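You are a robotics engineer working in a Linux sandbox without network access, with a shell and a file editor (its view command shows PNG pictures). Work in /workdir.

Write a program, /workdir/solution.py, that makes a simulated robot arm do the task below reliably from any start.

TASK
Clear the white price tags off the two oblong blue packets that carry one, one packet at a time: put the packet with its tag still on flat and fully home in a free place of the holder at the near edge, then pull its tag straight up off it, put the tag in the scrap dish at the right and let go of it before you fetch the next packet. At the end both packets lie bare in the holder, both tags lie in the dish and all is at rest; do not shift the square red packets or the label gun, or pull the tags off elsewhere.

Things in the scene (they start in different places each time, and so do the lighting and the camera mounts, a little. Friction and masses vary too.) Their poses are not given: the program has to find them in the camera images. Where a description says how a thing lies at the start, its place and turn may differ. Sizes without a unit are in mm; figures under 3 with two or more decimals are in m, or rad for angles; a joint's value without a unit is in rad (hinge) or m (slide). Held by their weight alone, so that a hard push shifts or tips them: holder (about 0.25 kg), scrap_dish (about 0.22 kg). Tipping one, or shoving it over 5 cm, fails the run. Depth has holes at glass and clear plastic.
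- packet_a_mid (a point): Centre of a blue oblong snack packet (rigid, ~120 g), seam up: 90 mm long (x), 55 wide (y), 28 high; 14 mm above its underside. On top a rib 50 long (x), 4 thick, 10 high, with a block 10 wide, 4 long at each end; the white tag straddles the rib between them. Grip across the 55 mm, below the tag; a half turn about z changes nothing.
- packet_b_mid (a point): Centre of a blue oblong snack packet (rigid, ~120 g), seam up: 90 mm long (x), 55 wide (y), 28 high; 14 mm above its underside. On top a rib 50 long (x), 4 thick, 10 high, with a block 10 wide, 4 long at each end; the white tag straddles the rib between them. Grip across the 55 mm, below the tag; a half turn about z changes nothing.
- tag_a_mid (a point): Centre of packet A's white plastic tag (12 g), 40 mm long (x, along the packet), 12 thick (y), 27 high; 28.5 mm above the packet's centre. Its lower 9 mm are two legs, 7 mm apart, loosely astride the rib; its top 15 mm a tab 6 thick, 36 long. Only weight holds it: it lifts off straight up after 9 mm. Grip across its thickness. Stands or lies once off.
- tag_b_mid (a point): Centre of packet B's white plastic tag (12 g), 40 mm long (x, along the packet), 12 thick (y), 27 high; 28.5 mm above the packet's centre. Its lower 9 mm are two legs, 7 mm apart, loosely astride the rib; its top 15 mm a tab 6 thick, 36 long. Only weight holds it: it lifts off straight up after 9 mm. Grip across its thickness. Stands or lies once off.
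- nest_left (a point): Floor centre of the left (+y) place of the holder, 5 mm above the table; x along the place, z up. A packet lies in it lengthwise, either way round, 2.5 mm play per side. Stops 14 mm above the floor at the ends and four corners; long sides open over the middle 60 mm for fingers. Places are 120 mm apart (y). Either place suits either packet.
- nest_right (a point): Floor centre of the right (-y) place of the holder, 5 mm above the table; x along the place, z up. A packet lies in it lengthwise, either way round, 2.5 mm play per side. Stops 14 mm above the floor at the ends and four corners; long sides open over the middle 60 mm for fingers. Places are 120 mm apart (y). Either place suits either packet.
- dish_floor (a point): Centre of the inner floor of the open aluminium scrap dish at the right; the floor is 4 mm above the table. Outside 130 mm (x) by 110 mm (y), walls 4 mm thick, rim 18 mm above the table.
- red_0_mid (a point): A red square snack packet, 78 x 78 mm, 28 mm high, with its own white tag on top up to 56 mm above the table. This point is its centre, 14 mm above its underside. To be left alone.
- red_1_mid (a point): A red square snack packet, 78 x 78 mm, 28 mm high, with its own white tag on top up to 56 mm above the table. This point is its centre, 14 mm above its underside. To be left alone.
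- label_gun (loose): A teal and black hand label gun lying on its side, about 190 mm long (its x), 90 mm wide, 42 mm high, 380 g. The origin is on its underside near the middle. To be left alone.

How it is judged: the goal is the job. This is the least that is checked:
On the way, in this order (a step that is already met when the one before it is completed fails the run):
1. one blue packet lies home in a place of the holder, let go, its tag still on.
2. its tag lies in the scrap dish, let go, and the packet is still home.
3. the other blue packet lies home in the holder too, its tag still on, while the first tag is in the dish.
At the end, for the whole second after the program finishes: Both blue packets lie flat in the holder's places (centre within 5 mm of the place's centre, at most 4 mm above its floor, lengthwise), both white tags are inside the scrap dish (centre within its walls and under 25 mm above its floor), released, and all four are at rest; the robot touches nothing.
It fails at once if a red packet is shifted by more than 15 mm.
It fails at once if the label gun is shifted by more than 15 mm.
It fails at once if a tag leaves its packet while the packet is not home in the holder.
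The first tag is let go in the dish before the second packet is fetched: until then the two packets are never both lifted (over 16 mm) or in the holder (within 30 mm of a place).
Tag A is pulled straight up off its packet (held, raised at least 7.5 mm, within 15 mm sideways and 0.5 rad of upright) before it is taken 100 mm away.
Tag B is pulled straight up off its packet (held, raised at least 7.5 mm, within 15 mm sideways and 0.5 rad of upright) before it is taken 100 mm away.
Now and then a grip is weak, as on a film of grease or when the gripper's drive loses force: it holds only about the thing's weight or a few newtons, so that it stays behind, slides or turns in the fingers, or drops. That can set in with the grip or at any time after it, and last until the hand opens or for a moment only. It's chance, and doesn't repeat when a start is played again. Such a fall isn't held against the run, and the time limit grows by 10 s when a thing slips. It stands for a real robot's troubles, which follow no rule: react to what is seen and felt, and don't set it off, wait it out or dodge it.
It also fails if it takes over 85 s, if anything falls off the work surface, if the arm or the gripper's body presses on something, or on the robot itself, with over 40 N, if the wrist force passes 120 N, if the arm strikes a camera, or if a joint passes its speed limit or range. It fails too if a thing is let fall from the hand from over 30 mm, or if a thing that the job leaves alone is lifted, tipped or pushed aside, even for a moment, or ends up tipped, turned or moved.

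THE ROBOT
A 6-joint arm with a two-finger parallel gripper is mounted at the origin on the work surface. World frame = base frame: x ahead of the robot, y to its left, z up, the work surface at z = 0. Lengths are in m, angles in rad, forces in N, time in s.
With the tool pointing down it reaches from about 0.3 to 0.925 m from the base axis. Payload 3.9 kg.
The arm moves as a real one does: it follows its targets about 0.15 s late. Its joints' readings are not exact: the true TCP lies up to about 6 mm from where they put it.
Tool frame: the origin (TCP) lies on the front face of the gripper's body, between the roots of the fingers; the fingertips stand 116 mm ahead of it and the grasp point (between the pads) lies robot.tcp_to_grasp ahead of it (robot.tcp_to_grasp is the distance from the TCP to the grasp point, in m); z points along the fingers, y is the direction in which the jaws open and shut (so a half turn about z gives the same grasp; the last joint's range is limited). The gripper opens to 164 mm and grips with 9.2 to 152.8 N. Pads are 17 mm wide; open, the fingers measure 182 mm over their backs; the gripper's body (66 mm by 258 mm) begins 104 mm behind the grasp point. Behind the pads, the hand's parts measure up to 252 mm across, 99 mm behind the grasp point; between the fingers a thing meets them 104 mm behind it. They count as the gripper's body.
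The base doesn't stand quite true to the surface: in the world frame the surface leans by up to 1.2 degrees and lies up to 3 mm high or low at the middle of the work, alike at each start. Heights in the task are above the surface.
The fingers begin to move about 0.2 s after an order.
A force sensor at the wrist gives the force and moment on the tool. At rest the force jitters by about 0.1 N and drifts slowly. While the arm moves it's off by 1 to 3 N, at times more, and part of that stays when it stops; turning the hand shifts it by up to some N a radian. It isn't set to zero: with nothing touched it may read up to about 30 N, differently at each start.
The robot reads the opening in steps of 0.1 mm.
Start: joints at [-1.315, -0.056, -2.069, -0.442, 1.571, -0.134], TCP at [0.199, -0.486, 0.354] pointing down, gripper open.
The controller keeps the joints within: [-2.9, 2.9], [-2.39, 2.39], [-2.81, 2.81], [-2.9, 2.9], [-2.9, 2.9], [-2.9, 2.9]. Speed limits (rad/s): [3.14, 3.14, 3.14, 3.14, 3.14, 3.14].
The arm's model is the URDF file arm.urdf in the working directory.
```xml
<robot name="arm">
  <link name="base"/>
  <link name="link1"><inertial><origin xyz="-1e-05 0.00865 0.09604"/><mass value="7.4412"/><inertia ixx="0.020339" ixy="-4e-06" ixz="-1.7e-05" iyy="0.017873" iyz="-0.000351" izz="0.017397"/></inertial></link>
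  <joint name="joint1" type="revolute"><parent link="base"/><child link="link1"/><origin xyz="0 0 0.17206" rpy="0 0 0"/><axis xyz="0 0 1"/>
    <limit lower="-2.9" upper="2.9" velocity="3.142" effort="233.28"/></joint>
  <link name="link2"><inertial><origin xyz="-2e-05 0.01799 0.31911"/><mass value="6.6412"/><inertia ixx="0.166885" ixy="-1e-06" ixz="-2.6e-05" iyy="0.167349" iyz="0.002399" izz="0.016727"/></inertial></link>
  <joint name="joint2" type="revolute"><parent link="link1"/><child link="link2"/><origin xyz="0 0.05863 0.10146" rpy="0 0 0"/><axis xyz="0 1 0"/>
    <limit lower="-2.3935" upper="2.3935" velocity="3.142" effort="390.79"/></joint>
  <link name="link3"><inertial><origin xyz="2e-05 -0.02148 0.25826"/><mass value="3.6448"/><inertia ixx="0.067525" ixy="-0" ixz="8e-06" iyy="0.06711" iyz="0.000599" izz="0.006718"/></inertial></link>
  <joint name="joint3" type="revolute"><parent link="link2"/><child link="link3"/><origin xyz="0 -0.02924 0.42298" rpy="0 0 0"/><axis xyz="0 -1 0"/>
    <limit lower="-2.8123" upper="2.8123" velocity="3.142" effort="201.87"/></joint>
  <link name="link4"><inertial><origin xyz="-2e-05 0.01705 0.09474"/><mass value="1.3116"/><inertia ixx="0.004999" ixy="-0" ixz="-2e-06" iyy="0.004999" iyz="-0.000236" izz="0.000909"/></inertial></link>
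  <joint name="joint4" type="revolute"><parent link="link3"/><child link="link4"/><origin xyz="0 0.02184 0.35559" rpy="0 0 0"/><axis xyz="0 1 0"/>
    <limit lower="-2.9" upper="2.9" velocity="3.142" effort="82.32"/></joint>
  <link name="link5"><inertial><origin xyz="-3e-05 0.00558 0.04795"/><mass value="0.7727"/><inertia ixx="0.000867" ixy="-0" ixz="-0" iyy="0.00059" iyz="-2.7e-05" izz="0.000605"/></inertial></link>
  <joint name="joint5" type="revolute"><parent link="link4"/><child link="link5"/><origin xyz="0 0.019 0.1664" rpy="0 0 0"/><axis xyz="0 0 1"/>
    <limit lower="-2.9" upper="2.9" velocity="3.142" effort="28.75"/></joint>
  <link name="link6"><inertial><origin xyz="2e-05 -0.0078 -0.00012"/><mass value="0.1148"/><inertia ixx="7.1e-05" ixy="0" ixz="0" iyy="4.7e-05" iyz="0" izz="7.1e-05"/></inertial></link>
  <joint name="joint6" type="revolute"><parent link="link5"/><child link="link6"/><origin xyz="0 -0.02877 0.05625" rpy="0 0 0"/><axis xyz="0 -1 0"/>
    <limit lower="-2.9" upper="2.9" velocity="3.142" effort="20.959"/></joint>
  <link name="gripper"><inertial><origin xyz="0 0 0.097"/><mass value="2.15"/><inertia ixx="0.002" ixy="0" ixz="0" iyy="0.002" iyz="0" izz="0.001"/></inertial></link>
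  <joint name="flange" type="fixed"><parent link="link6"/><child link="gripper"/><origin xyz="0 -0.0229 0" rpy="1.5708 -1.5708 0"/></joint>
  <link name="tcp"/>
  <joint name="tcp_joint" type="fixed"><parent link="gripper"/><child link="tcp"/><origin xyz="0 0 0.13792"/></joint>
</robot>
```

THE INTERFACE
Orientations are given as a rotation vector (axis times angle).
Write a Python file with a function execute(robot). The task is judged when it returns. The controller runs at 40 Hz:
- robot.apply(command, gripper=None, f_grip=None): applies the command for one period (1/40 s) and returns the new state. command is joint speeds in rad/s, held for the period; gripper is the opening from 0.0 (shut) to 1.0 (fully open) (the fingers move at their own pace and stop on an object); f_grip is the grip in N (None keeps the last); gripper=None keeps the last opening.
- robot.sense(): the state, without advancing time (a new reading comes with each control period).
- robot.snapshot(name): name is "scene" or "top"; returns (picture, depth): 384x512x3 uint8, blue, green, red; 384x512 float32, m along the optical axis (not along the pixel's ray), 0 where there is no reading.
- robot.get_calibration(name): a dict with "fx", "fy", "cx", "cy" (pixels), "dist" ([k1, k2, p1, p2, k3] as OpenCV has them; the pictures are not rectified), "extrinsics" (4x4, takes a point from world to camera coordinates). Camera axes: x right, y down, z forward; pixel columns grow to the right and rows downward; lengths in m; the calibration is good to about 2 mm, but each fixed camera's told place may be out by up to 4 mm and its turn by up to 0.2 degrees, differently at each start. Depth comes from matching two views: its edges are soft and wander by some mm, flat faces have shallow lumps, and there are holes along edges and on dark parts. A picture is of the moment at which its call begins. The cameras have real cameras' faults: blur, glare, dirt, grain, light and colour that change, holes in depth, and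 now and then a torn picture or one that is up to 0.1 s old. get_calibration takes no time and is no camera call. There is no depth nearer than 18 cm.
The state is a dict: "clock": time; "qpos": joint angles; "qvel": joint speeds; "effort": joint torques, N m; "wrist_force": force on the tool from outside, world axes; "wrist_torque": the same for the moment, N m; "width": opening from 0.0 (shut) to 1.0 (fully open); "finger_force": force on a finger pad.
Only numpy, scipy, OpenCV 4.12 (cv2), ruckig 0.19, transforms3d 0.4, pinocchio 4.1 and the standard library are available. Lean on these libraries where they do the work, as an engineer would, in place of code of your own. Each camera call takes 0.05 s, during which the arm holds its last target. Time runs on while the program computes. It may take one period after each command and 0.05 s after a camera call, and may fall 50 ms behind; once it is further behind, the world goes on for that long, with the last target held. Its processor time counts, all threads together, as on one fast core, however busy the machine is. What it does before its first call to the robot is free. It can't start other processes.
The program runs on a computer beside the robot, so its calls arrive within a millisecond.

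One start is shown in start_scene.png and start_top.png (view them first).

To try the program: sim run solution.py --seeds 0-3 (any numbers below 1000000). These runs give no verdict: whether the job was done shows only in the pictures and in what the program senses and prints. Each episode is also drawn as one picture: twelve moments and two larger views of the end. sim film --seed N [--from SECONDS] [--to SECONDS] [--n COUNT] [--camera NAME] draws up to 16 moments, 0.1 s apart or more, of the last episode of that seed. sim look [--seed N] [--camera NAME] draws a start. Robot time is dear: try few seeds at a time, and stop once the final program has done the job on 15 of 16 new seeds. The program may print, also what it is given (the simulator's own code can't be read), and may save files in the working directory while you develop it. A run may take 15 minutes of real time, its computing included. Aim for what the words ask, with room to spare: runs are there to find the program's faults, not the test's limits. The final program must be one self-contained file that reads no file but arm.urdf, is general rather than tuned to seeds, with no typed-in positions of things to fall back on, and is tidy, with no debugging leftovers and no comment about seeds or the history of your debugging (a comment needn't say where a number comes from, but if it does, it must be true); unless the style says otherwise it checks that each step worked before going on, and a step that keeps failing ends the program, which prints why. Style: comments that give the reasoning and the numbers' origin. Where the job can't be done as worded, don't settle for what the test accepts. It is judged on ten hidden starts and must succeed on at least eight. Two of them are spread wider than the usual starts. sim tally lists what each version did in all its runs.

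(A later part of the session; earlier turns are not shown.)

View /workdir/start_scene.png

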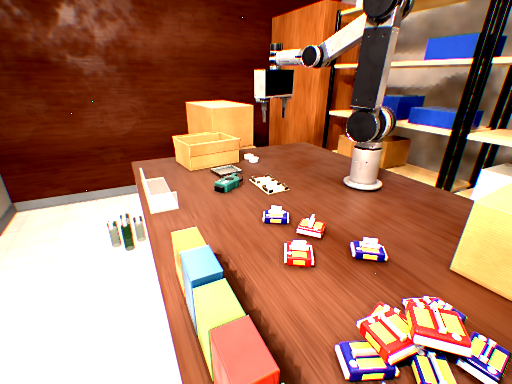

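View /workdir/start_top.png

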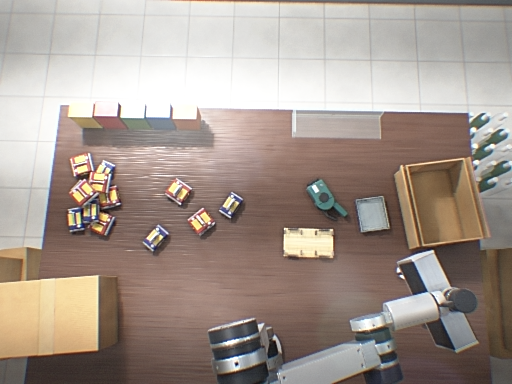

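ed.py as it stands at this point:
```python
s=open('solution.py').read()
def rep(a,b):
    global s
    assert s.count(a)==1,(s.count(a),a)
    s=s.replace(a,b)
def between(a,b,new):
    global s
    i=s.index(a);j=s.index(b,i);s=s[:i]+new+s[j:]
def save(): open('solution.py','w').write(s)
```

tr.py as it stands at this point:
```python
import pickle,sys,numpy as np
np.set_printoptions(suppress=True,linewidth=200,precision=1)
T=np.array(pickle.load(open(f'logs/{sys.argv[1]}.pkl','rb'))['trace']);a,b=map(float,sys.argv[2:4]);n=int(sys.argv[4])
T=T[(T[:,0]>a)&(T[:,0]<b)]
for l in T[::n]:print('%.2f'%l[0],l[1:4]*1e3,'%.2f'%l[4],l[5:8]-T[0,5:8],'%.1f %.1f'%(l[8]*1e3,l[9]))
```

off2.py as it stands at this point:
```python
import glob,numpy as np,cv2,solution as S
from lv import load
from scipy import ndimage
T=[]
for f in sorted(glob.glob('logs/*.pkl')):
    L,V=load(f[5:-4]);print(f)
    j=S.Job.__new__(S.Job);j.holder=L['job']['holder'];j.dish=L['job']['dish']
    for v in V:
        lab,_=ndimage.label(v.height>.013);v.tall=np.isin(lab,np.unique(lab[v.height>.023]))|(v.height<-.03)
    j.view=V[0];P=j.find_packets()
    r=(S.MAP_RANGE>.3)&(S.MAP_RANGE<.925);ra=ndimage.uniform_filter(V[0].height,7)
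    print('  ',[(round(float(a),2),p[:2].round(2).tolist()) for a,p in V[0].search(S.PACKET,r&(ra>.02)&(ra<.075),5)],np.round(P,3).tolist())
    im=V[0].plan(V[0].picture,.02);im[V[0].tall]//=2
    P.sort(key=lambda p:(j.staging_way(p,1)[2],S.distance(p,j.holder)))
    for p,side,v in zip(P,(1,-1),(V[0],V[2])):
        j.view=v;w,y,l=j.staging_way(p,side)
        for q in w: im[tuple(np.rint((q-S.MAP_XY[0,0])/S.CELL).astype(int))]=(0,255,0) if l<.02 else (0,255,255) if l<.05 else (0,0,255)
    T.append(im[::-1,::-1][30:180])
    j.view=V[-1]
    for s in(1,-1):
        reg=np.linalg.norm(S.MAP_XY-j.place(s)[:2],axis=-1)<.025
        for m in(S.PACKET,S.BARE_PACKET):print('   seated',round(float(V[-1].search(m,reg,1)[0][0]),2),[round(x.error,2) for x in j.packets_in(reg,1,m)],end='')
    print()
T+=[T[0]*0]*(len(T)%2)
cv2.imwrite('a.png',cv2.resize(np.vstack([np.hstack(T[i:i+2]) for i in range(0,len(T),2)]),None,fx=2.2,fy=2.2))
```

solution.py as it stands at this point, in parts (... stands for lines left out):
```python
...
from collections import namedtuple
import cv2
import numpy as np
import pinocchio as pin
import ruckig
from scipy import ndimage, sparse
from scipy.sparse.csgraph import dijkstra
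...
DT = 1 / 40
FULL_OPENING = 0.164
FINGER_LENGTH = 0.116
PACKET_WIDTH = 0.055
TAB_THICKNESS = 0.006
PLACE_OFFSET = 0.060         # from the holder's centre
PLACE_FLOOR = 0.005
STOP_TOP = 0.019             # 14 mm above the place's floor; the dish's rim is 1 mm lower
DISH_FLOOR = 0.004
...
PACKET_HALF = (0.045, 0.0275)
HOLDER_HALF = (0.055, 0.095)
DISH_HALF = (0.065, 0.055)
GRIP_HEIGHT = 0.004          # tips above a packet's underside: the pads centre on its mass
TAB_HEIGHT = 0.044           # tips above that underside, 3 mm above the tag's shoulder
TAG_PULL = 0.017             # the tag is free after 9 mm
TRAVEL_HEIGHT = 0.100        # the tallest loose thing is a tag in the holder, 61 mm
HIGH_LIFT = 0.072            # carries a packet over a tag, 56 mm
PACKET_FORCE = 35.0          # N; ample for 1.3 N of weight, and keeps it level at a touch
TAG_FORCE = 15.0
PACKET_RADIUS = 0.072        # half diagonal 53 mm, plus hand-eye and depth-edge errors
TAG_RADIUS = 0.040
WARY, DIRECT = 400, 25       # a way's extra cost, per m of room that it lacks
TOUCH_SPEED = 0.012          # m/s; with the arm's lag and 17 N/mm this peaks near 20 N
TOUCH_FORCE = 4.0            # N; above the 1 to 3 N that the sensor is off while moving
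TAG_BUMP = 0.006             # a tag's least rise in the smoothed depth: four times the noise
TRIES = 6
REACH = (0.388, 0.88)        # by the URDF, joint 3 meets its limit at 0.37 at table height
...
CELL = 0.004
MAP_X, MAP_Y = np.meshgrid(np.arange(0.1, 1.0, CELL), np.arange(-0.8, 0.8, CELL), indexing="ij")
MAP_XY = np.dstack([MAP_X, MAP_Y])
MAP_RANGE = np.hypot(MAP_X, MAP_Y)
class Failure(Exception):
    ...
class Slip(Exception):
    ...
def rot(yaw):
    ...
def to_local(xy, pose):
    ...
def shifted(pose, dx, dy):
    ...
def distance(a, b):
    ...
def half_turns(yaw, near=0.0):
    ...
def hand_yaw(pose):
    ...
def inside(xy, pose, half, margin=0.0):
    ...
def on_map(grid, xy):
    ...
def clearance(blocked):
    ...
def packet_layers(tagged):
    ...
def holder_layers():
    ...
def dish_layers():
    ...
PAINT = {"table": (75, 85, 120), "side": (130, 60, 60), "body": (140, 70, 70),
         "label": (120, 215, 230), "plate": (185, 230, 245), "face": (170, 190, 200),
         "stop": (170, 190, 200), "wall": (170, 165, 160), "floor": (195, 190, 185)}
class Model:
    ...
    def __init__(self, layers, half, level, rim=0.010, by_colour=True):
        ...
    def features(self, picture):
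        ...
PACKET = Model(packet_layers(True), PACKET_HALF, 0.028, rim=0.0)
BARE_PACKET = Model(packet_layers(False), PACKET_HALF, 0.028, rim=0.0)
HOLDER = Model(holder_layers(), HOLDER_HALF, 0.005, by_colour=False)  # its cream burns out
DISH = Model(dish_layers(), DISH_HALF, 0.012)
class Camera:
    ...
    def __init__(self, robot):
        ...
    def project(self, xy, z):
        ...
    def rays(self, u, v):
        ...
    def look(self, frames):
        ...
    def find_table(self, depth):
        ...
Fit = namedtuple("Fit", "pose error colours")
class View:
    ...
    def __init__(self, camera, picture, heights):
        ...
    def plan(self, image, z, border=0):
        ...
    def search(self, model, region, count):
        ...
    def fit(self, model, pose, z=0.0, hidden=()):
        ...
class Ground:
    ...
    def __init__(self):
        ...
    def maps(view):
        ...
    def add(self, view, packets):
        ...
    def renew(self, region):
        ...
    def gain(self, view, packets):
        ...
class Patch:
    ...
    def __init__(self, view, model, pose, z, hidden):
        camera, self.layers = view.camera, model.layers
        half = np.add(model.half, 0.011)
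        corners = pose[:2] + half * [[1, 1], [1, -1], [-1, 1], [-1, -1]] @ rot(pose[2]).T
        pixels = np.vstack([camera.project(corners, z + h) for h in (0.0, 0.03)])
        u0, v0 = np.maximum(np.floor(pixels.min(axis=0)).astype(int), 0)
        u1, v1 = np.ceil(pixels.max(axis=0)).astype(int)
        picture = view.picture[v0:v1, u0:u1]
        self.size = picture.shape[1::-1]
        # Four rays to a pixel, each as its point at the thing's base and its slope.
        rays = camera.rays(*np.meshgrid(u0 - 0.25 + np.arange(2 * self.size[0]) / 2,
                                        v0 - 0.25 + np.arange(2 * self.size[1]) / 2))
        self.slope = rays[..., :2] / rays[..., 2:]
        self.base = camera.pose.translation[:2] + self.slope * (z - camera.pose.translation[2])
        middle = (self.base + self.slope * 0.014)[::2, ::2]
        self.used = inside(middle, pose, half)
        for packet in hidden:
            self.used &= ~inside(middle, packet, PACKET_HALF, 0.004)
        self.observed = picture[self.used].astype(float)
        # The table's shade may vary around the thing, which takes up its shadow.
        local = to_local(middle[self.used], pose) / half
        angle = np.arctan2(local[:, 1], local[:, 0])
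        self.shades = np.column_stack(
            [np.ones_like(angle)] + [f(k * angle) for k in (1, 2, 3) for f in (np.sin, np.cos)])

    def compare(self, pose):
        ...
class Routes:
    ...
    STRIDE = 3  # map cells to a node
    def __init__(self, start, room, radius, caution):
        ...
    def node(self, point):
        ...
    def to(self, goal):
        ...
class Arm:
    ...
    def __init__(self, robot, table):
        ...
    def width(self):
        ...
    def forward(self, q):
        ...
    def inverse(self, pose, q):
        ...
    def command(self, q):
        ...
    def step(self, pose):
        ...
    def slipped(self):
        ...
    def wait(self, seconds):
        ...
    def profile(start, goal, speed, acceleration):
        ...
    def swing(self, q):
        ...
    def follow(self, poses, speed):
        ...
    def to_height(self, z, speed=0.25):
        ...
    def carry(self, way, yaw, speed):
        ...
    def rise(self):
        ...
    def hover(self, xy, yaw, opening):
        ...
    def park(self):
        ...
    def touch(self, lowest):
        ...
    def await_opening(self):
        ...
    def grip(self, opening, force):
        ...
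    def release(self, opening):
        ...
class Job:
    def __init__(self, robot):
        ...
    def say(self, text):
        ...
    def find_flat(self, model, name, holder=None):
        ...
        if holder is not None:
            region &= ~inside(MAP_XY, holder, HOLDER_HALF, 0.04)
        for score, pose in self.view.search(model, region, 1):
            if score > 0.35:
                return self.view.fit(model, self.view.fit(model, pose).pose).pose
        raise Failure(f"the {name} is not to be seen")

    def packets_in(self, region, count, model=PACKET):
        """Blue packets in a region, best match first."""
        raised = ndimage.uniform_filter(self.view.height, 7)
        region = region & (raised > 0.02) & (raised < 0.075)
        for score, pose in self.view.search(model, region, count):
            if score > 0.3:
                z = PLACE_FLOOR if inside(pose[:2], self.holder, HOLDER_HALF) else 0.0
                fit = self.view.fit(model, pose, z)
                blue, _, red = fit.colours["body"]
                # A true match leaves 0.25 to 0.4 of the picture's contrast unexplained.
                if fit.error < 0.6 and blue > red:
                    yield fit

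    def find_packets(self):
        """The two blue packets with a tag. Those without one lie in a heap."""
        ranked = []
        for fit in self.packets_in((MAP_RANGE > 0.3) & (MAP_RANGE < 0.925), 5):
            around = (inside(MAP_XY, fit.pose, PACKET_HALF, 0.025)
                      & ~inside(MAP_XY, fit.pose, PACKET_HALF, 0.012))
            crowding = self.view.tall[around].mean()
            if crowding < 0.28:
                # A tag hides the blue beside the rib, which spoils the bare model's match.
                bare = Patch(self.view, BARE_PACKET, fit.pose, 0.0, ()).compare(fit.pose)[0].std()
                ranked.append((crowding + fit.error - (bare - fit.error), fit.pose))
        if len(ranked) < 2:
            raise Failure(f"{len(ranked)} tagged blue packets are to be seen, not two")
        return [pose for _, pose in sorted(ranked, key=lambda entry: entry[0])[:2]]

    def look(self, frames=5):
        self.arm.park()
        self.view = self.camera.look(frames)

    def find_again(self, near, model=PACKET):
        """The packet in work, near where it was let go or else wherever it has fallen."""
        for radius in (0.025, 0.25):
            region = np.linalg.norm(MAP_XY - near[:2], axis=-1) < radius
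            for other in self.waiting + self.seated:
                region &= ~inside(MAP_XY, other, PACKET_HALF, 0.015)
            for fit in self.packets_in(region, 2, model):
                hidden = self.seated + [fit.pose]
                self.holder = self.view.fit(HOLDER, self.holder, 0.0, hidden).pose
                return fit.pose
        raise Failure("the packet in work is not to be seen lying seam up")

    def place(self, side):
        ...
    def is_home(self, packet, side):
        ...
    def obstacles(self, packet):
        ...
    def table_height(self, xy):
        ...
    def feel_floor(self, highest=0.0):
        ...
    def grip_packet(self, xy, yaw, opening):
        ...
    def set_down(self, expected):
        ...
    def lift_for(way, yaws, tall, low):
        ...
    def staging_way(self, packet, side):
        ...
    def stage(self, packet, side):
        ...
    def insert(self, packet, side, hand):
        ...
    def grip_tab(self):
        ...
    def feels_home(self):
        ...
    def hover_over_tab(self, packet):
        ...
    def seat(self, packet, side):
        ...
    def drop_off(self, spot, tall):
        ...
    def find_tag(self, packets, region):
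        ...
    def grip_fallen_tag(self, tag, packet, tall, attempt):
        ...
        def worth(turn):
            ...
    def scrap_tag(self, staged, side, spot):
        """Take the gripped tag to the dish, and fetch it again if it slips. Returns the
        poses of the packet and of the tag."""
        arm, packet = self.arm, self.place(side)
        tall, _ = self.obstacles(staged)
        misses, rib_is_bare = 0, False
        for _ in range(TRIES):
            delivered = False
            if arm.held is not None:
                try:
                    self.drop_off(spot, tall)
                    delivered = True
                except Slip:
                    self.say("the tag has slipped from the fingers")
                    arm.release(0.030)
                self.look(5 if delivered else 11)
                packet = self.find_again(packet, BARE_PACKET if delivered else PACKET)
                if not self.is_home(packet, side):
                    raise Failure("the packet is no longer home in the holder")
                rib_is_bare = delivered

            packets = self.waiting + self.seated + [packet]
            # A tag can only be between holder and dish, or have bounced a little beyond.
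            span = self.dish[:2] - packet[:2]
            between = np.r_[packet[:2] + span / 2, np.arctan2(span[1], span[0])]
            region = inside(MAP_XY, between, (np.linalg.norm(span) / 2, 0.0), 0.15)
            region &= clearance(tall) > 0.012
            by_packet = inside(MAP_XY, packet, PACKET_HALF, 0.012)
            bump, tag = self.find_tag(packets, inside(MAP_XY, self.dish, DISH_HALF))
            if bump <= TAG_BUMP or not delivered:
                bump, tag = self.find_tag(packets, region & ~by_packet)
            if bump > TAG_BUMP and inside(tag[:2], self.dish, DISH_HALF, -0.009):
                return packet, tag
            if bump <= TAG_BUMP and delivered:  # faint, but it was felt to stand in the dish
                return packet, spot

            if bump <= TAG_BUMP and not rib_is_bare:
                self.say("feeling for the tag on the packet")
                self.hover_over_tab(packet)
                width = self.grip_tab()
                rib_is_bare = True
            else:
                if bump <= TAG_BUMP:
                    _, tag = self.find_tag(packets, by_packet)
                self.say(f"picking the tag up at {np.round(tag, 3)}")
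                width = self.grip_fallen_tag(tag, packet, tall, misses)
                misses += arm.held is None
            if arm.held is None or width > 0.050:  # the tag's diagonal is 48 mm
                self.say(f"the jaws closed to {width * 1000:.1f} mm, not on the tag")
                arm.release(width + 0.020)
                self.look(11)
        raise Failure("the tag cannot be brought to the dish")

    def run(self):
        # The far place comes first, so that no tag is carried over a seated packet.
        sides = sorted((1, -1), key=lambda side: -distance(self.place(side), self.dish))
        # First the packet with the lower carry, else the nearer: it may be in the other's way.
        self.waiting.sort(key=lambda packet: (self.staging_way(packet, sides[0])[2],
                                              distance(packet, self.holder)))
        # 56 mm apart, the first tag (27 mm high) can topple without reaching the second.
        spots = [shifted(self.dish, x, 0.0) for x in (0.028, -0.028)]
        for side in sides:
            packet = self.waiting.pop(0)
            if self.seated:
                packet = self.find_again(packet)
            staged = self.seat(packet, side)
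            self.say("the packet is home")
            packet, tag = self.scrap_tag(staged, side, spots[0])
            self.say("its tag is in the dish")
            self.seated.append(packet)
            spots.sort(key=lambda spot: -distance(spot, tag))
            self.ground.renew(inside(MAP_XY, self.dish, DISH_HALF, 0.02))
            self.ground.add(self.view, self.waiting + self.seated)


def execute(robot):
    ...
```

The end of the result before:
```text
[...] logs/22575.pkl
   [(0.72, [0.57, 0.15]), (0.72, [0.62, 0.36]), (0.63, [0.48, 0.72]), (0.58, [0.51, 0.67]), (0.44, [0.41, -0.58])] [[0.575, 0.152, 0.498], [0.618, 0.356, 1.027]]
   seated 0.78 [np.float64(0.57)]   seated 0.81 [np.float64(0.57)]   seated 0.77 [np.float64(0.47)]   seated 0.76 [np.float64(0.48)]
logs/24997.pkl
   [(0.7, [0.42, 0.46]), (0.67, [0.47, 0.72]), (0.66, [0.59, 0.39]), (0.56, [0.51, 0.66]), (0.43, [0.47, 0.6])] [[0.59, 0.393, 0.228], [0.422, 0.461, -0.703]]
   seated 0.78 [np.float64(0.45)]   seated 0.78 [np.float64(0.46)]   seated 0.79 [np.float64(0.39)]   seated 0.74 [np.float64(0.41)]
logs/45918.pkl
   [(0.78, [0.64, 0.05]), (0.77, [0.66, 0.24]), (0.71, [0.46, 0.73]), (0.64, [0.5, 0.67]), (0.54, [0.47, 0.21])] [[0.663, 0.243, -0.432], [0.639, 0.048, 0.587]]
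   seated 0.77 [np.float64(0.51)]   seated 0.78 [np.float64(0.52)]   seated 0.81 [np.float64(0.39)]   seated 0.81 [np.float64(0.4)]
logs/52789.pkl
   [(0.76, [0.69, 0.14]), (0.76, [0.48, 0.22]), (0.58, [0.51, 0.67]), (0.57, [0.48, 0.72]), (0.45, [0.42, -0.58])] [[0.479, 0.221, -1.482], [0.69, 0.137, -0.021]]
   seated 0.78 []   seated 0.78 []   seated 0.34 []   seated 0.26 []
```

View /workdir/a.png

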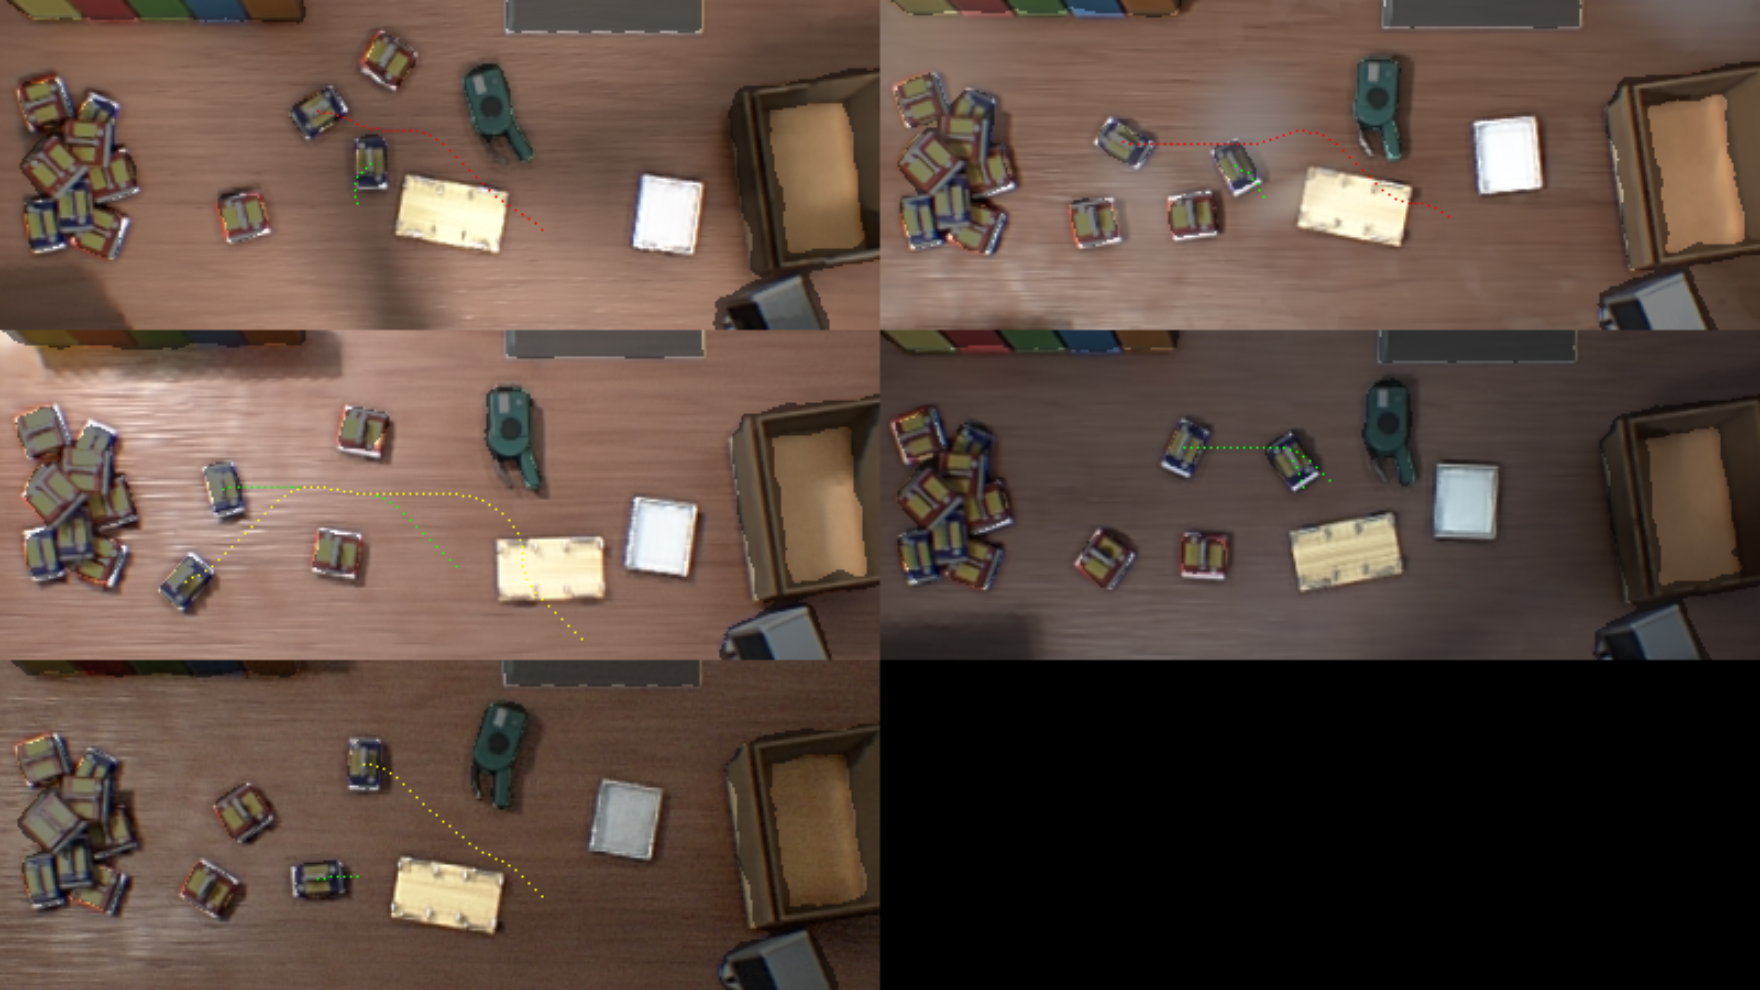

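```bash
cd /workdir; python3 - <<'E'
from ed import *
rep('''    def packets_in(self, region, count, model=PACKET):''','''    def packets_in(self, region, count):''')
rep('self.view.search(model, region, count)','self.view.search(PACKET, region, count)')
rep('fit = self.view.fit(model, pose, z)','fit = self.view.fit(PACKET, pose, z)')
rep('near, model=PACKET):','near):')
rep('(region, 2, model)','(region, 2)')
rep(", BARE_PACKET if delivered else PACKET)",")")
rep("(MAP_RANGE < 0.925), 5)","(MAP_RANGE < 0.925), 7)")
rep('''        half = np.add(model.half, 0.011)
''','''        # The bare table around a thing helps to place its edges; the holder's clutter doesn't.
        half = np.add(model.half, 0.001 if z else 0.011)
''')
rep('''        # The far place comes first, so that no tag is carried over a seated packet.
        sides = sorted((1, -1), key=lambda side: -distance(self.place(side), self.dish))
''','''        # The place far from the packets comes first, so that none has to pass a seated one.
        middle = np.mean(self.waiting, axis=0)
        sides = sorted((1, -1), key=lambda side: -distance(self.place(side), middle))
''')
rep("if fit.error < 0.6 and","if fit.error < 0.65 and")
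rep("leaves 0.25 to 0.4 of","leaves 0.25 to 0.5 of")
save()
E
sed -i 's/j.staging_way(p,1)/j.staging_way(p,-1)/; s/in j.packets_in(reg,1,m)/in j.packets_in(reg,1)/; s/for m in(S.PACKET,S.BARE_PACKET)/for m in(S.PACKET,)/' off2.py; python3 off2.py | grep seated
cat > force.py <<'E'

# ---- forced faults (dev only): list of (method, nth call, seconds after its lift starts) ----
_cnt={}; _due=[]
def _hook(name):
    o=getattr(Job,name)
    def f(self,*a):
        _cnt[name]=_cnt.get(name,0)+1
        _due[:]=[[t,None] for n,k,t in FAULTS if n==name and k==_cnt[name]]
        try: return o(self,*a)
        finally: _due.clear()
    setattr(Job,name,f)
for _n in('stage','insert','drop_off'):_hook(_n)
_oc2=Arm.command; _st={'until':-1,'w':0}
def _cmd2(self,q):
    t=self.state['clock']
    if _due and self.held is not None:
        if _due[0][1] is None:_due[0][1]=t
        if t-_due[0][1]>_due[0][0]-.2:
            _due.clear();_st['until']=t+.25;_st['w']=self.width+.002;print('       [dev] forced drop at %.1f'%(t+.2))
    o=self.opening
    if t<_st['until']: self.opening=_st['w']
    _oc2(self,q); self.opening=o
Arm.command=_cmd2
E
mk(){ (cat solution.py tail.py; echo "FAULTS=$2"; cat force.py) > $1; }
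mk f1.py "[('stage',1,1.3),('drop_off',1,1.2),('drop_off',3,0.3)]"; mk f2.py "[('insert',1,1.1),('drop_off',1,0.8),('drop_off',3,1.0)]"
sim run f1.py --seeds 5; sim run f2.py --seeds 2
```

```text
   seated 0.76 [np.float64(0.46)]   seated 0.72 [np.float64(0.46)]
   seated 0.78 [np.float64(0.4)]   seated 0.77 [np.float64(0.39)]
   seated 0.78 [np.float64(0.36)]   seated 0.79 [np.float64(0.33)]
   seated 0.77 [np.float64(0.37)]   seated 0.81 [np.float64(0.32)]
   seated 0.78 [np.float64(0.37)]   seated 0.34 []
seed 5: ran (74.57 s, 3.12 s of it while the program computed)
  peaks (forces smoothed over 0.04 s; joint_speed as a share of its limit): {'wrist_N': 42.64, 'joint_speed': 0.67}
  printed:
           [dev] lift 0.012
           [dev] floor -5.1 expected 0.0 +-13.0 0.0
           [dev] forced drop at 8.1
           [dev] packet [ 0.3889 -0.0908 -0.0849] holder moved [ 0.  0. -0.] rel [-128.  -65.] 0.4deg
     13.1 s  the packet is staged, [0.8 1.3] mm from the hand
           [dev] floor -4.1 expected -5.1 +-9.0 0.0
     20.6 s  the packet touches 4.5 mm above the table
     22.3 s  the packet is home
           [dev] forced drop at 23.6
     24.0 s  the tag has slipped from the fingers
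           [dev] packet [ 0.5175 -0.0967 -0.0908] holder moved [-0.1  1.6 -0.1] in nest err 1.2 -1.1 0.1deg
           [dev] bump 1.5 [ 0.347 -0.254  2.226] in dish [-43.  34.] packet resid 5.5 bare fit err 1.2 -1.5 0.2deg
           [dev] bump 7.3 [ 0.487 -0.216  2.217] in dish [87. 97.] packet resid 5.5 bare fit err 1.2 -1.5 0.2deg
     26.8 s  picking the tag up at [ 0.487 -0.216  2.217]
           [dev] floor -4.5 expected -4.1 +-4.9 0.033
           [dev] packet [ 0.5175 -0.0967 -0.0908] holder moved [-0. -0.  0.] in nest err 1.2 -1.1 0.1deg
           [dev] bump 6.8 [ 0.41  -0.304  1.634] in dish [29. -3.] packet resid 7.0 bare fit err 1.2 -1.5 0.2deg
     40.1 s  its tag is in the dish
           [dev] packet [ 0.6294  0.2524 -0.9316] holder moved [-0.  0.  0.] rel [ 80. 297.] -48.1deg
           [dev] lift 0.012
           [dev] floor -5.0 expected -5.1 +-4.9 0.0
           [dev] packet [ 0.403   0.029  -0.0873] holder moved [-0. -0. -0.] rel [-124.   53.] 0.3deg
     50.8 s  the packet is staged, [2.9 2.5] mm from the hand
           [dev] floor -4.2 expected -4.1 +-4.4 0.0
     58.2 s  the packet touches 4.5 mm above the table
     59.9 s  the packet is home
           [dev] forced drop at 60.2
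     60.6 s  the tag has slipped from the fingers
           [dev] packet [ 0.5275  0.0245 -0.0927] holder moved [ 0.1 -0.3 -0.2] in nest err -0.3 0.8 0.2deg
           [dev] bump 3.0 [ 0.388 -0.251  2.707] in dish [-4. 44.] packet resid 8.6 bare fit err -0.2 -0.5 -0.2deg
           [dev] bump 3.6 [ 0.562 -0.004 -2.938] in dish [121. 320.] packet resid 8.6 bare fit err -0.2 -0.5 -0.2deg
     63.7 s  feeling for the tag on the packet
           [dev] packet [ 0.5278  0.0235 -0.0915] holder moved [-0. -0.  0.] in nest err 0.2 -0.1 0.2deg
           [dev] bump 9.9 [ 0.357 -0.292  1.607] in dish [-25.  -2.] packet resid 7.6 bare fit err -0.2 -0.0 0.0deg
     73.3 s  its tag is in the dish
    Done: both packets lie bare in the holder and both tags in the dish.
    key 59532 peak at 53.6
seed 5 drawn, picture: /workdir/pics/film_15_5.png
1 run
seed 2: ran (97.7 s, 2.92 s of it while the program computed)
  peaks (forces smoothed over 0.04 s; joint_speed as a share of its limit): {'wrist_N': 39.26, 'joint_speed': 0.67}
  printed:
           [dev] lift 0.028999999999999998
           [dev] floor -5.2 expected 0.0 +-13.0 0.0
           [dev] packet [ 0.4555 -0.1866 -0.162 ] holder moved [0.  0.1 0. ] rel [  30. -169.] 0.2deg
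     13.5 s  the packet is staged, [7.2 2.6] mm from the hand
           [dev] floor -5.5 expected -5.2 +-7.9 0.0
           [dev] forced drop at 18.2
     21.1 s  the packet touches 1.2 mm above the table
     22.9 s  the jaws closed to 11.5 mm, not on the tab
           [dev] packet [ 0.4463 -0.0727 -0.1542] holder moved [-2.3  8.4 -4. ] in nest err 10.9 -5.3 4.6deg
           [dev] lift 0.028999999999999998
           [dev] floor -0.3 expected -5.5 +-4.4 0.019
           [dev] packet [ 0.4404 -0.1761 -0.2297] holder moved [ 1.  -0.8  0.3] rel [  27. -167.] -0.1deg
     35.1 s  the packet is staged, [4.1 3.5] mm from the hand
           [dev] floor -5.4 expected -5.5 +-3.2 0.0
     42.0 s  the packet touches 5.2 mm above the table
     43.8 s  the packet is home
           [dev] forced drop at 44.6
     45.0 s  the tag has slipped from the fingers
           [dev] packet [ 0.4386 -0.0658 -0.2231] holder moved [ 0.1  0.7 -0.1] in nest err 0.4 -0.5 0.4deg
           [dev] bump 2.1 [ 0.624 -0.303  2.513] in dish [28. 43.] packet resid 6.9 bare fit err 0.3 -0.9 0.4deg
           [dev] bump 8.7 [ 0.435 -0.132 -2.66 ] in dish [-188.  178.] packet resid 6.9 bare fit err 0.3 -0.9 0.4deg
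     47.8 s  picking the tag up at [ 0.435 -0.132 -2.66 ]
           [dev] floor -5.1 expected -5.4 +-3.5 0.033
           [dev] packet [ 0.4386 -0.0659 -0.2235] holder moved [ 0. -0. -0.] in nest err 0.4 -0.5 0.4deg
           [dev] bump 7.8 [ 0.628 -0.348  2.712] in dish [40. -0.] packet resid 6.1 bare fit err 0.3 -0.9 0.4deg
     61.7 s  its tag is in the dish
           [dev] packet [ 0.6896  0.1365 -0.0201] holder moved [-0. -0. -0.] rel [199. 194.] 12.0deg
           [dev] lift 0.012
           [dev] floor -7.2 expected -5.2 +-5.7 0.0
           [dev] packet [ 0.472   0.1619 -0.2228] holder moved [ 0. -0.  0.] rel [-19. 169.] 0.4deg
     71.3 s  the packet is staged, [-0.4  5.4] mm from the hand
           [dev] floor -5.6 expected -5.2 +-3.8 0.0
     78.7 s  the packet touches 5.1 mm above the table
     80.4 s  the packet is home
           [dev] forced drop at 81.4
     81.8 s  the tag has slipped from the fingers
           [dev] packet [ 0.4664  0.0501 -0.2281] holder moved [ 0.1 -0.1 -0. ] in nest err 0.8 -1.1 0.1deg
           [dev] bump 1.8 [ 0.543 -0.287  2.142] in dish [-54.  44.] packet resid 6.0 bare fit err 0.8 -0.8 0.2deg
           [dev] bump 11.5 [ 0.597 -0.005  2.455] in dish [-50. 332.] packet resid 6.0 bare fit err 0.8 -0.8 0.2deg
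     84.7 s  picking the tag up at [ 0.597 -0.005  2.455]
           [dev] floor -6.2 expected -7.2 +-5.1 0.005
           [dev] packet [ 0.4664  0.0502 -0.2276] holder moved [ 0. -0.  0.] in nest err 0.8 -1.1 0.1deg
           [dev] bump 12.6 [ 0.569 -0.34   1.244] in dish [-19.  -3.] packet resid 6.6 bare fit err 0.9 -0.8 0.1deg
     96.4 s  its tag is in the dish
    Done: both packets lie bare in the holder and both tags in the dish.
    key 52789 peak at 74.2
seed 2 drawn, picture: /workdir/pics/film_16_2.png
1 run
```

View /workdir/pics/film_16_2.png

```bash
cd /workdir; python3 tr.py 52789 17.6 21.4 4; echo;python3 tr.py 59532 7.6 9.6 4; echo; python3 tr.py 59532 53 54 2;echo; python3 tr.py 52789 47.8 61 16
```

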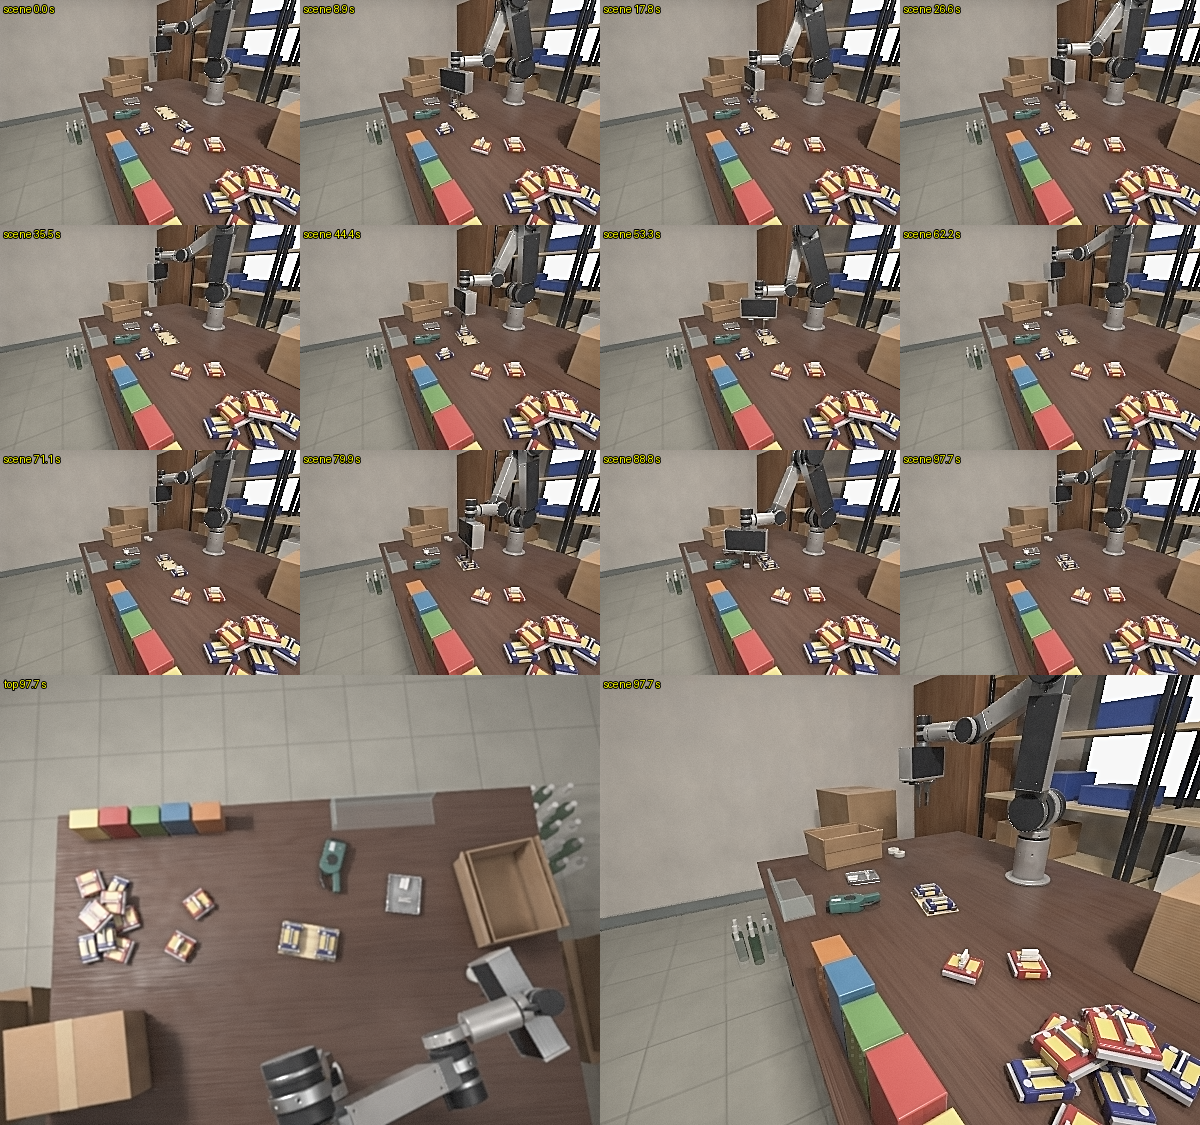

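```text
17.62 [ 448.5 -188.1   26.9] -0.17 [0. 0. 0.] 54.8 35.0
17.73 [ 448.2 -187.9   27.4] -0.16 [-0.2  0.2 -1.1] 54.8 35.0
17.82 [ 448.7 -186.8   27.8] -0.16 [ 0.3 -1.5 -0.9] 54.8 35.0
17.93 [ 450.1 -178.2   27.8] -0.17 [-1.  -2.2 -1.1] 54.8 35.0
18.02 [ 451.6 -161.8   27.8] -0.17 [-0.6 -1.7 -0.2] 54.8 35.0
18.12 [ 452.2 -142.6   27.8] -0.17 [ 0.7  0.5 -0.8] 54.8 35.0
18.23 [ 451.  -122.8   27.9] -0.17 [ 2.  -0.1  0.4] 56.0 0.0
18.32 [ 447.  -103.6   28. ] -0.17 [ 0.7 -0.6  2.2] 56.7 0.5
18.43 [441.5 -87.6  28. ] -0.17 [0.5 1.8 1.7] 56.9 0.6
18.52 [437.7 -79.   27.8] -0.17 [-0.   2.4 -1.9] 55.3 34.1
18.62 [436.6 -76.6  27.8] -0.17 [ 0.4 -0.7  0.3] 55.3 34.1
18.73 [436.6 -76.2  27.8] -0.17 [-0.9 -0.1  3.5] 54.3 35.0
18.82 [437.  -76.3  25.8] -0.17 [0.6 0.3 3.6] 54.5 35.0
18.93 [436.5 -76.1  23.1] -0.17 [-0.1 -0.9  2.9] 54.6 35.0
19.02 [436.3 -76.1  22.2] -0.17 [-0.2 -1.2  3.4] 54.7 35.0
19.12 [436.2 -76.   22. ] -0.17 [ 0.1 -1.3  3.9] 54.7 35.0
19.23 [436.2 -75.9  21.9] -0.17 [-0.1 -1.4  4.1] 54.7 35.0
19.32 [436.1 -75.9  21.2] -0.17 [-0.5 -1.3  4. ] 54.7 35.0
19.43 [436.1 -75.9  20.1] -0.17 [-0.3 -1.8  3.3] 54.7 35.0
19.52 [436.  -75.8  18.9] -0.17 [-0.2 -1.6  3.7] 54.7 35.0
19.62 [436.  -75.8  17.6] -0.17 [-0.4 -2.   3.4] 54.7 35.0
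19.73 [436.  -75.8  16.4] -0.17 [-0.4 -2.1  3.9] 54.7 35.0
19.82 [436.  -75.8  15.2] -0.17 [-0.3 -1.9  3.8] 54.8 35.0
19.93 [436.  -75.8  14. ] -0.17 [-0.7 -1.7  3.5] 54.8 35.0
20.02 [436.  -75.8  12.8] -0.17 [-0.4 -1.9  4. ] 54.8 35.0
20.12 [436.  -75.8  11.7] -0.17 [-0.2 -2.   3.5] 54.8 35.0
20.23 [436.  -75.8  10.4] -0.17 [ 0.  -1.5  3.3] 54.8 35.0
20.32 [436.  -75.8   9.3] -0.17 [-0.2 -2.2  3.8] 54.8 35.0
20.43 [436.  -75.8   8.1] -0.17 [-0.5 -2.   3.9] 54.8 35.0
20.52 [436.  -75.8   6.9] -0.17 [-0.6 -1.9  3.2] 54.8 35.0
20.62 [436.  -75.8   5.7] -0.17 [-0.6 -1.8  3.4] 54.8 35.0
20.73 [436.  -75.8   4.5] -0.17 [-0.  -1.7  3.5] 54.8 35.0
20.82 [436.  -75.8   3.3] -0.17 [-0.9 -2.   3.9] 54.8 35.0
20.93 [436.  -75.8   2.1] -0.17 [-0.4 -2.   3.9] 54.8 35.0
21.02 [436.  -75.8   0.9] -0.17 [-0.2 -1.7  4. ] 54.7 35.0
21.12 [436.1 -75.8  -0.3] -0.17 [-2.7 -2.2 10.2] 54.7 39.0
21.23 [436.9 -75.7  -0.3] -0.17 [-0.3 -2.3  8.6] 54.7 38.9
21.32 [436.3 -75.5  -0.3] -0.17 [ 0.1 -1.9  4.8] 54.7 37.3

7.61 [509.2 373.2  11.5] 0.62 [0. 0. 0.] 54.8 35.0
7.71 [485.2 363.5  11.4] 0.59 [-1.   0.3  0.1] 54.8 35.0
7.81 [460.1 350.5  11.4] 0.55 [-2.2  1.4  0.5] 54.8 35.0
7.91 [436.2 334.4  11.3] 0.52 [-0.5  0.8  0. ] 54.8 35.0
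8.01 [415.7 314.   11.3] 0.49 [-1.8  2.3 -0.1] 54.8 35.0
8.11 [398.9 290.4  11.3] 0.45 [-1.2  0.1  0.5] 55.5 0.0
8.21 [385.2 265.   11.4] 0.41 [-2.6  1.7  1.2] 56.6 0.1
8.31 [374.5 238.2  11.4] 0.38 [-2.6  2.2  1.6] 56.9 0.2
8.41 [368.4 210.2  11.5] 0.34 [-3.   2.1  0.5] 55.5 34.1
8.51 [366.8 181.7  11.5] 0.30 [-3.7  2.   2.9] 55.5 34.1
8.61 [368.8 153.   11.5] 0.26 [-2.8  3.2  2.9] 54.9 10.0
8.71 [374.6 125.   11.5] 0.22 [-0.2  0.2  1.7] 54.9 9.2
8.81 [381.7  96.9  11.5] 0.18 [-1.   2.9  1.1] 54.9 9.2
8.91 [386.7  68.4  11.5] 0.14 [-0.8  2.1  1.2] 54.9 9.2
9.01 [388.8  39.6  11.5] 0.09 [-2.2  1.2  1.9] 54.9 9.2
9.11 [389.4  10.7  11.5] 0.05 [-3.2  2.8  2.5] 54.9 9.2
9.21 [389.1 -18.2  11.6] 0.01 [-3.5  1.8  0. ] 54.9 9.2
9.31 [388.9 -46.5  11.8] -0.03 [-2.1  1.   0.8] 54.9 9.2
9.41 [388.8 -70.1  11.9] -0.06 [-2.4 -0.1 -0.7] 54.9 9.2
9.51 [388.6 -84.6  11.9] -0.08 [-2.3 -1.   0.9] 54.9 9.2

53.01 [400.6  26.5   1.1] -0.09 [0. 0. 0.] 75.0 0.0
53.06 [400.5  26.6   1. ] -0.09 [ 0.2 -0.2 -0. ] 75.0 0.0
53.11 [400.5  26.6   0.7] -0.09 [ 0.3 -0.3  0.3] 75.0 0.0
53.16 [400.4  26.6   0.3] -0.09 [ 0.2 -0.  -0.1] 75.0 0.0
53.21 [400.4  26.7  -0.3] -0.09 [0.3 0.  0.2] 75.0 0.0
53.26 [400.3  26.7  -0.9] -0.09 [ 0.2 -0.   0.3] 75.0 0.0
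53.31 [400.2  26.7  -1.6] -0.09 [ 0.5 -0.1  0.4] 75.0 0.0
53.36 [400.2  26.7  -2.2] -0.09 [ 0.2 -0.2  0.2] 75.0 0.0
53.41 [400.2  26.7  -2.8] -0.09 [0.5 0.1 0.1] 75.0 0.0
53.46 [400.1  26.7  -3.4] -0.09 [ 0.1 -0.4  0.2] 75.0 0.0
53.51 [400.1  26.7  -4. ] -0.09 [-1.  -0.5  3.1] 75.0 2.3
53.56 [400.3  26.7  -4.2] -0.09 [-21.1  -1.8  40.3] 75.0 20.2
53.61 [400.3  26.7  -4.2] -0.09 [-19.2  -1.8  37.2] 75.0 18.4
53.66 [400.1  26.7  -4.1] -0.09 [-0.8 -1.4 10.8] 75.0 5.4
53.71 [399.6  26.8  -3.9] -0.09 [ 0.6  0.2 -0.7] 75.0 0.0
53.76 [398.9  26.9  -3.5] -0.09 [-0.1  0.2 -0.5] 75.0 0.0
53.81 [398.8  26.9  -2.4] -0.09 [0.3 0.5 0.3] 75.0 0.0
53.86 [399.1  26.9  -1.4] -0.09 [0.4 0.4 0.4] 75.0 0.0
53.91 [399.4  26.8  -0.8] -0.09 [0.2 0.1 0.3] 75.0 0.0
53.96 [399.6  26.8  -0.5] -0.09 [ 0.3 -0.3  0. ] 75.0 0.0

47.88 [ 201.2 -484.6  237.9] -1.18 [0. 0. 0.] 30.0 0.0
48.28 [ 250.6 -456.7  219.5] -0.90 [-3.6 -4.4  2.2] 57.1 0.0
48.68 [ 406.8 -262.6  137.5] 0.34 [ 1.3  6.9 -3.4] 64.1 0.0
49.08 [ 434.4 -139.   102. ] 0.99 [-1.5  3.2 -0. ] 64.1 0.0
49.48 [ 435.1 -136.6   72.4] 1.00 [-1.2  1.  -0.8] 64.1 0.0
49.88 [ 434.  -136.1   31.9] 1.01 [-1.2  1.6  0.1] 64.1 0.0
50.28 [ 434.  -135.8   29.5] 1.01 [-1.1  1.4  0.3] 64.1 0.0
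50.68 [ 433.9 -135.8   24.5] 1.00 [-1.1  1.4 -0.1] 64.1 0.0
51.08 [ 433.9 -135.8   19.7] 1.00 [-1.2  1.5 -0.2] 64.1 0.0
51.48 [ 433.9 -135.8   15. ] 1.00 [-1.5  1.6  0.2] 64.1 0.0
51.88 [ 433.9 -135.8   10.1] 1.00 [-1.4  1.9  0.3] 64.1 0.0
52.28 [ 433.9 -135.8    5.4] 1.00 [-1.   1.6 -0.1] 64.1 0.0
52.68 [ 433.9 -135.8    0.6] 1.00 [-1.6  1.6  0.2] 64.1 0.0
53.08 [ 433.9 -135.8   -4.2] 1.00 [-0.8  1.5 -0.2] 64.1 0.0
53.48 [ 433.  -135.3   -4.3] 1.01 [-1.2  1.5 -0.2] 64.1 0.0
53.88 [ 433.8 -135.7   -3.4] 1.01 [-1.2  1.6  1.7] 30.0 18.0
54.28 [ 433.7 -135.6    5.5] 1.01 [-1.4  1.  -1. ] 30.0 18.6
54.68 [ 434.1 -135.6   36.4] 1.01 [-0.2  1.4  0.8] 30.0 18.6
55.08 [ 435.2 -139.3   41. ] 0.99 [-1.9  2.3 -0.7] 30.0 18.6
55.48 [ 472.6 -198.9   41.2] 0.66 [ 0.   2.8 -1.4] 30.0 18.6
55.88 [ 537.1 -265.2   41.2] 0.28 [-2.2  2.   0.9] 30.0 18.6
56.28 [ 599.9 -331.3   41.3] -0.08 [-1.  -0.1 -1.5] 30.0 18.6
56.68 [ 615.2 -348.8   40.5] -0.17 [-0.1  0.9  0.7] 30.0 18.6
57.08 [ 615.4 -349.1   21.9] -0.17 [0.  1.1 0.1] 30.0 18.6
57.48 [ 615.4 -349.1   20. ] -0.17 [-0.   1.2 -0. ] 30.0 18.6
57.88 [ 615.3 -349.1   15.1] -0.17 [-0.3  0.9  0.2] 30.0 18.6
58.28 [ 615.4 -349.1   10.3] -0.17 [-0.3  0.9 -0.2] 30.0 18.6
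58.68 [ 615.4 -349.     5.5] -0.17 [-0.1  1.2  0.1] 30.0 18.6
59.08 [ 615.4 -349.     0.7] -0.17 [-0.   1.  -0.1] 30.0 18.6
59.48 [ 615.8 -349.2   -1. ] -0.17 [0.2 1.3 0.7] 28.5 0.0
59.88 [ 614.  -347.8    8.7] -0.17 [-0.4  0.9 -3. ] 39.7 0.0
60.28 [ 616.  -348.5   93.9] -0.17 [-0.5  0.7  2. ] 39.7 0.0
60.68 [ 538.5 -407.6  136.8] -0.38 [ 8.6  3.6 -1.9] 39.7 0.0
```

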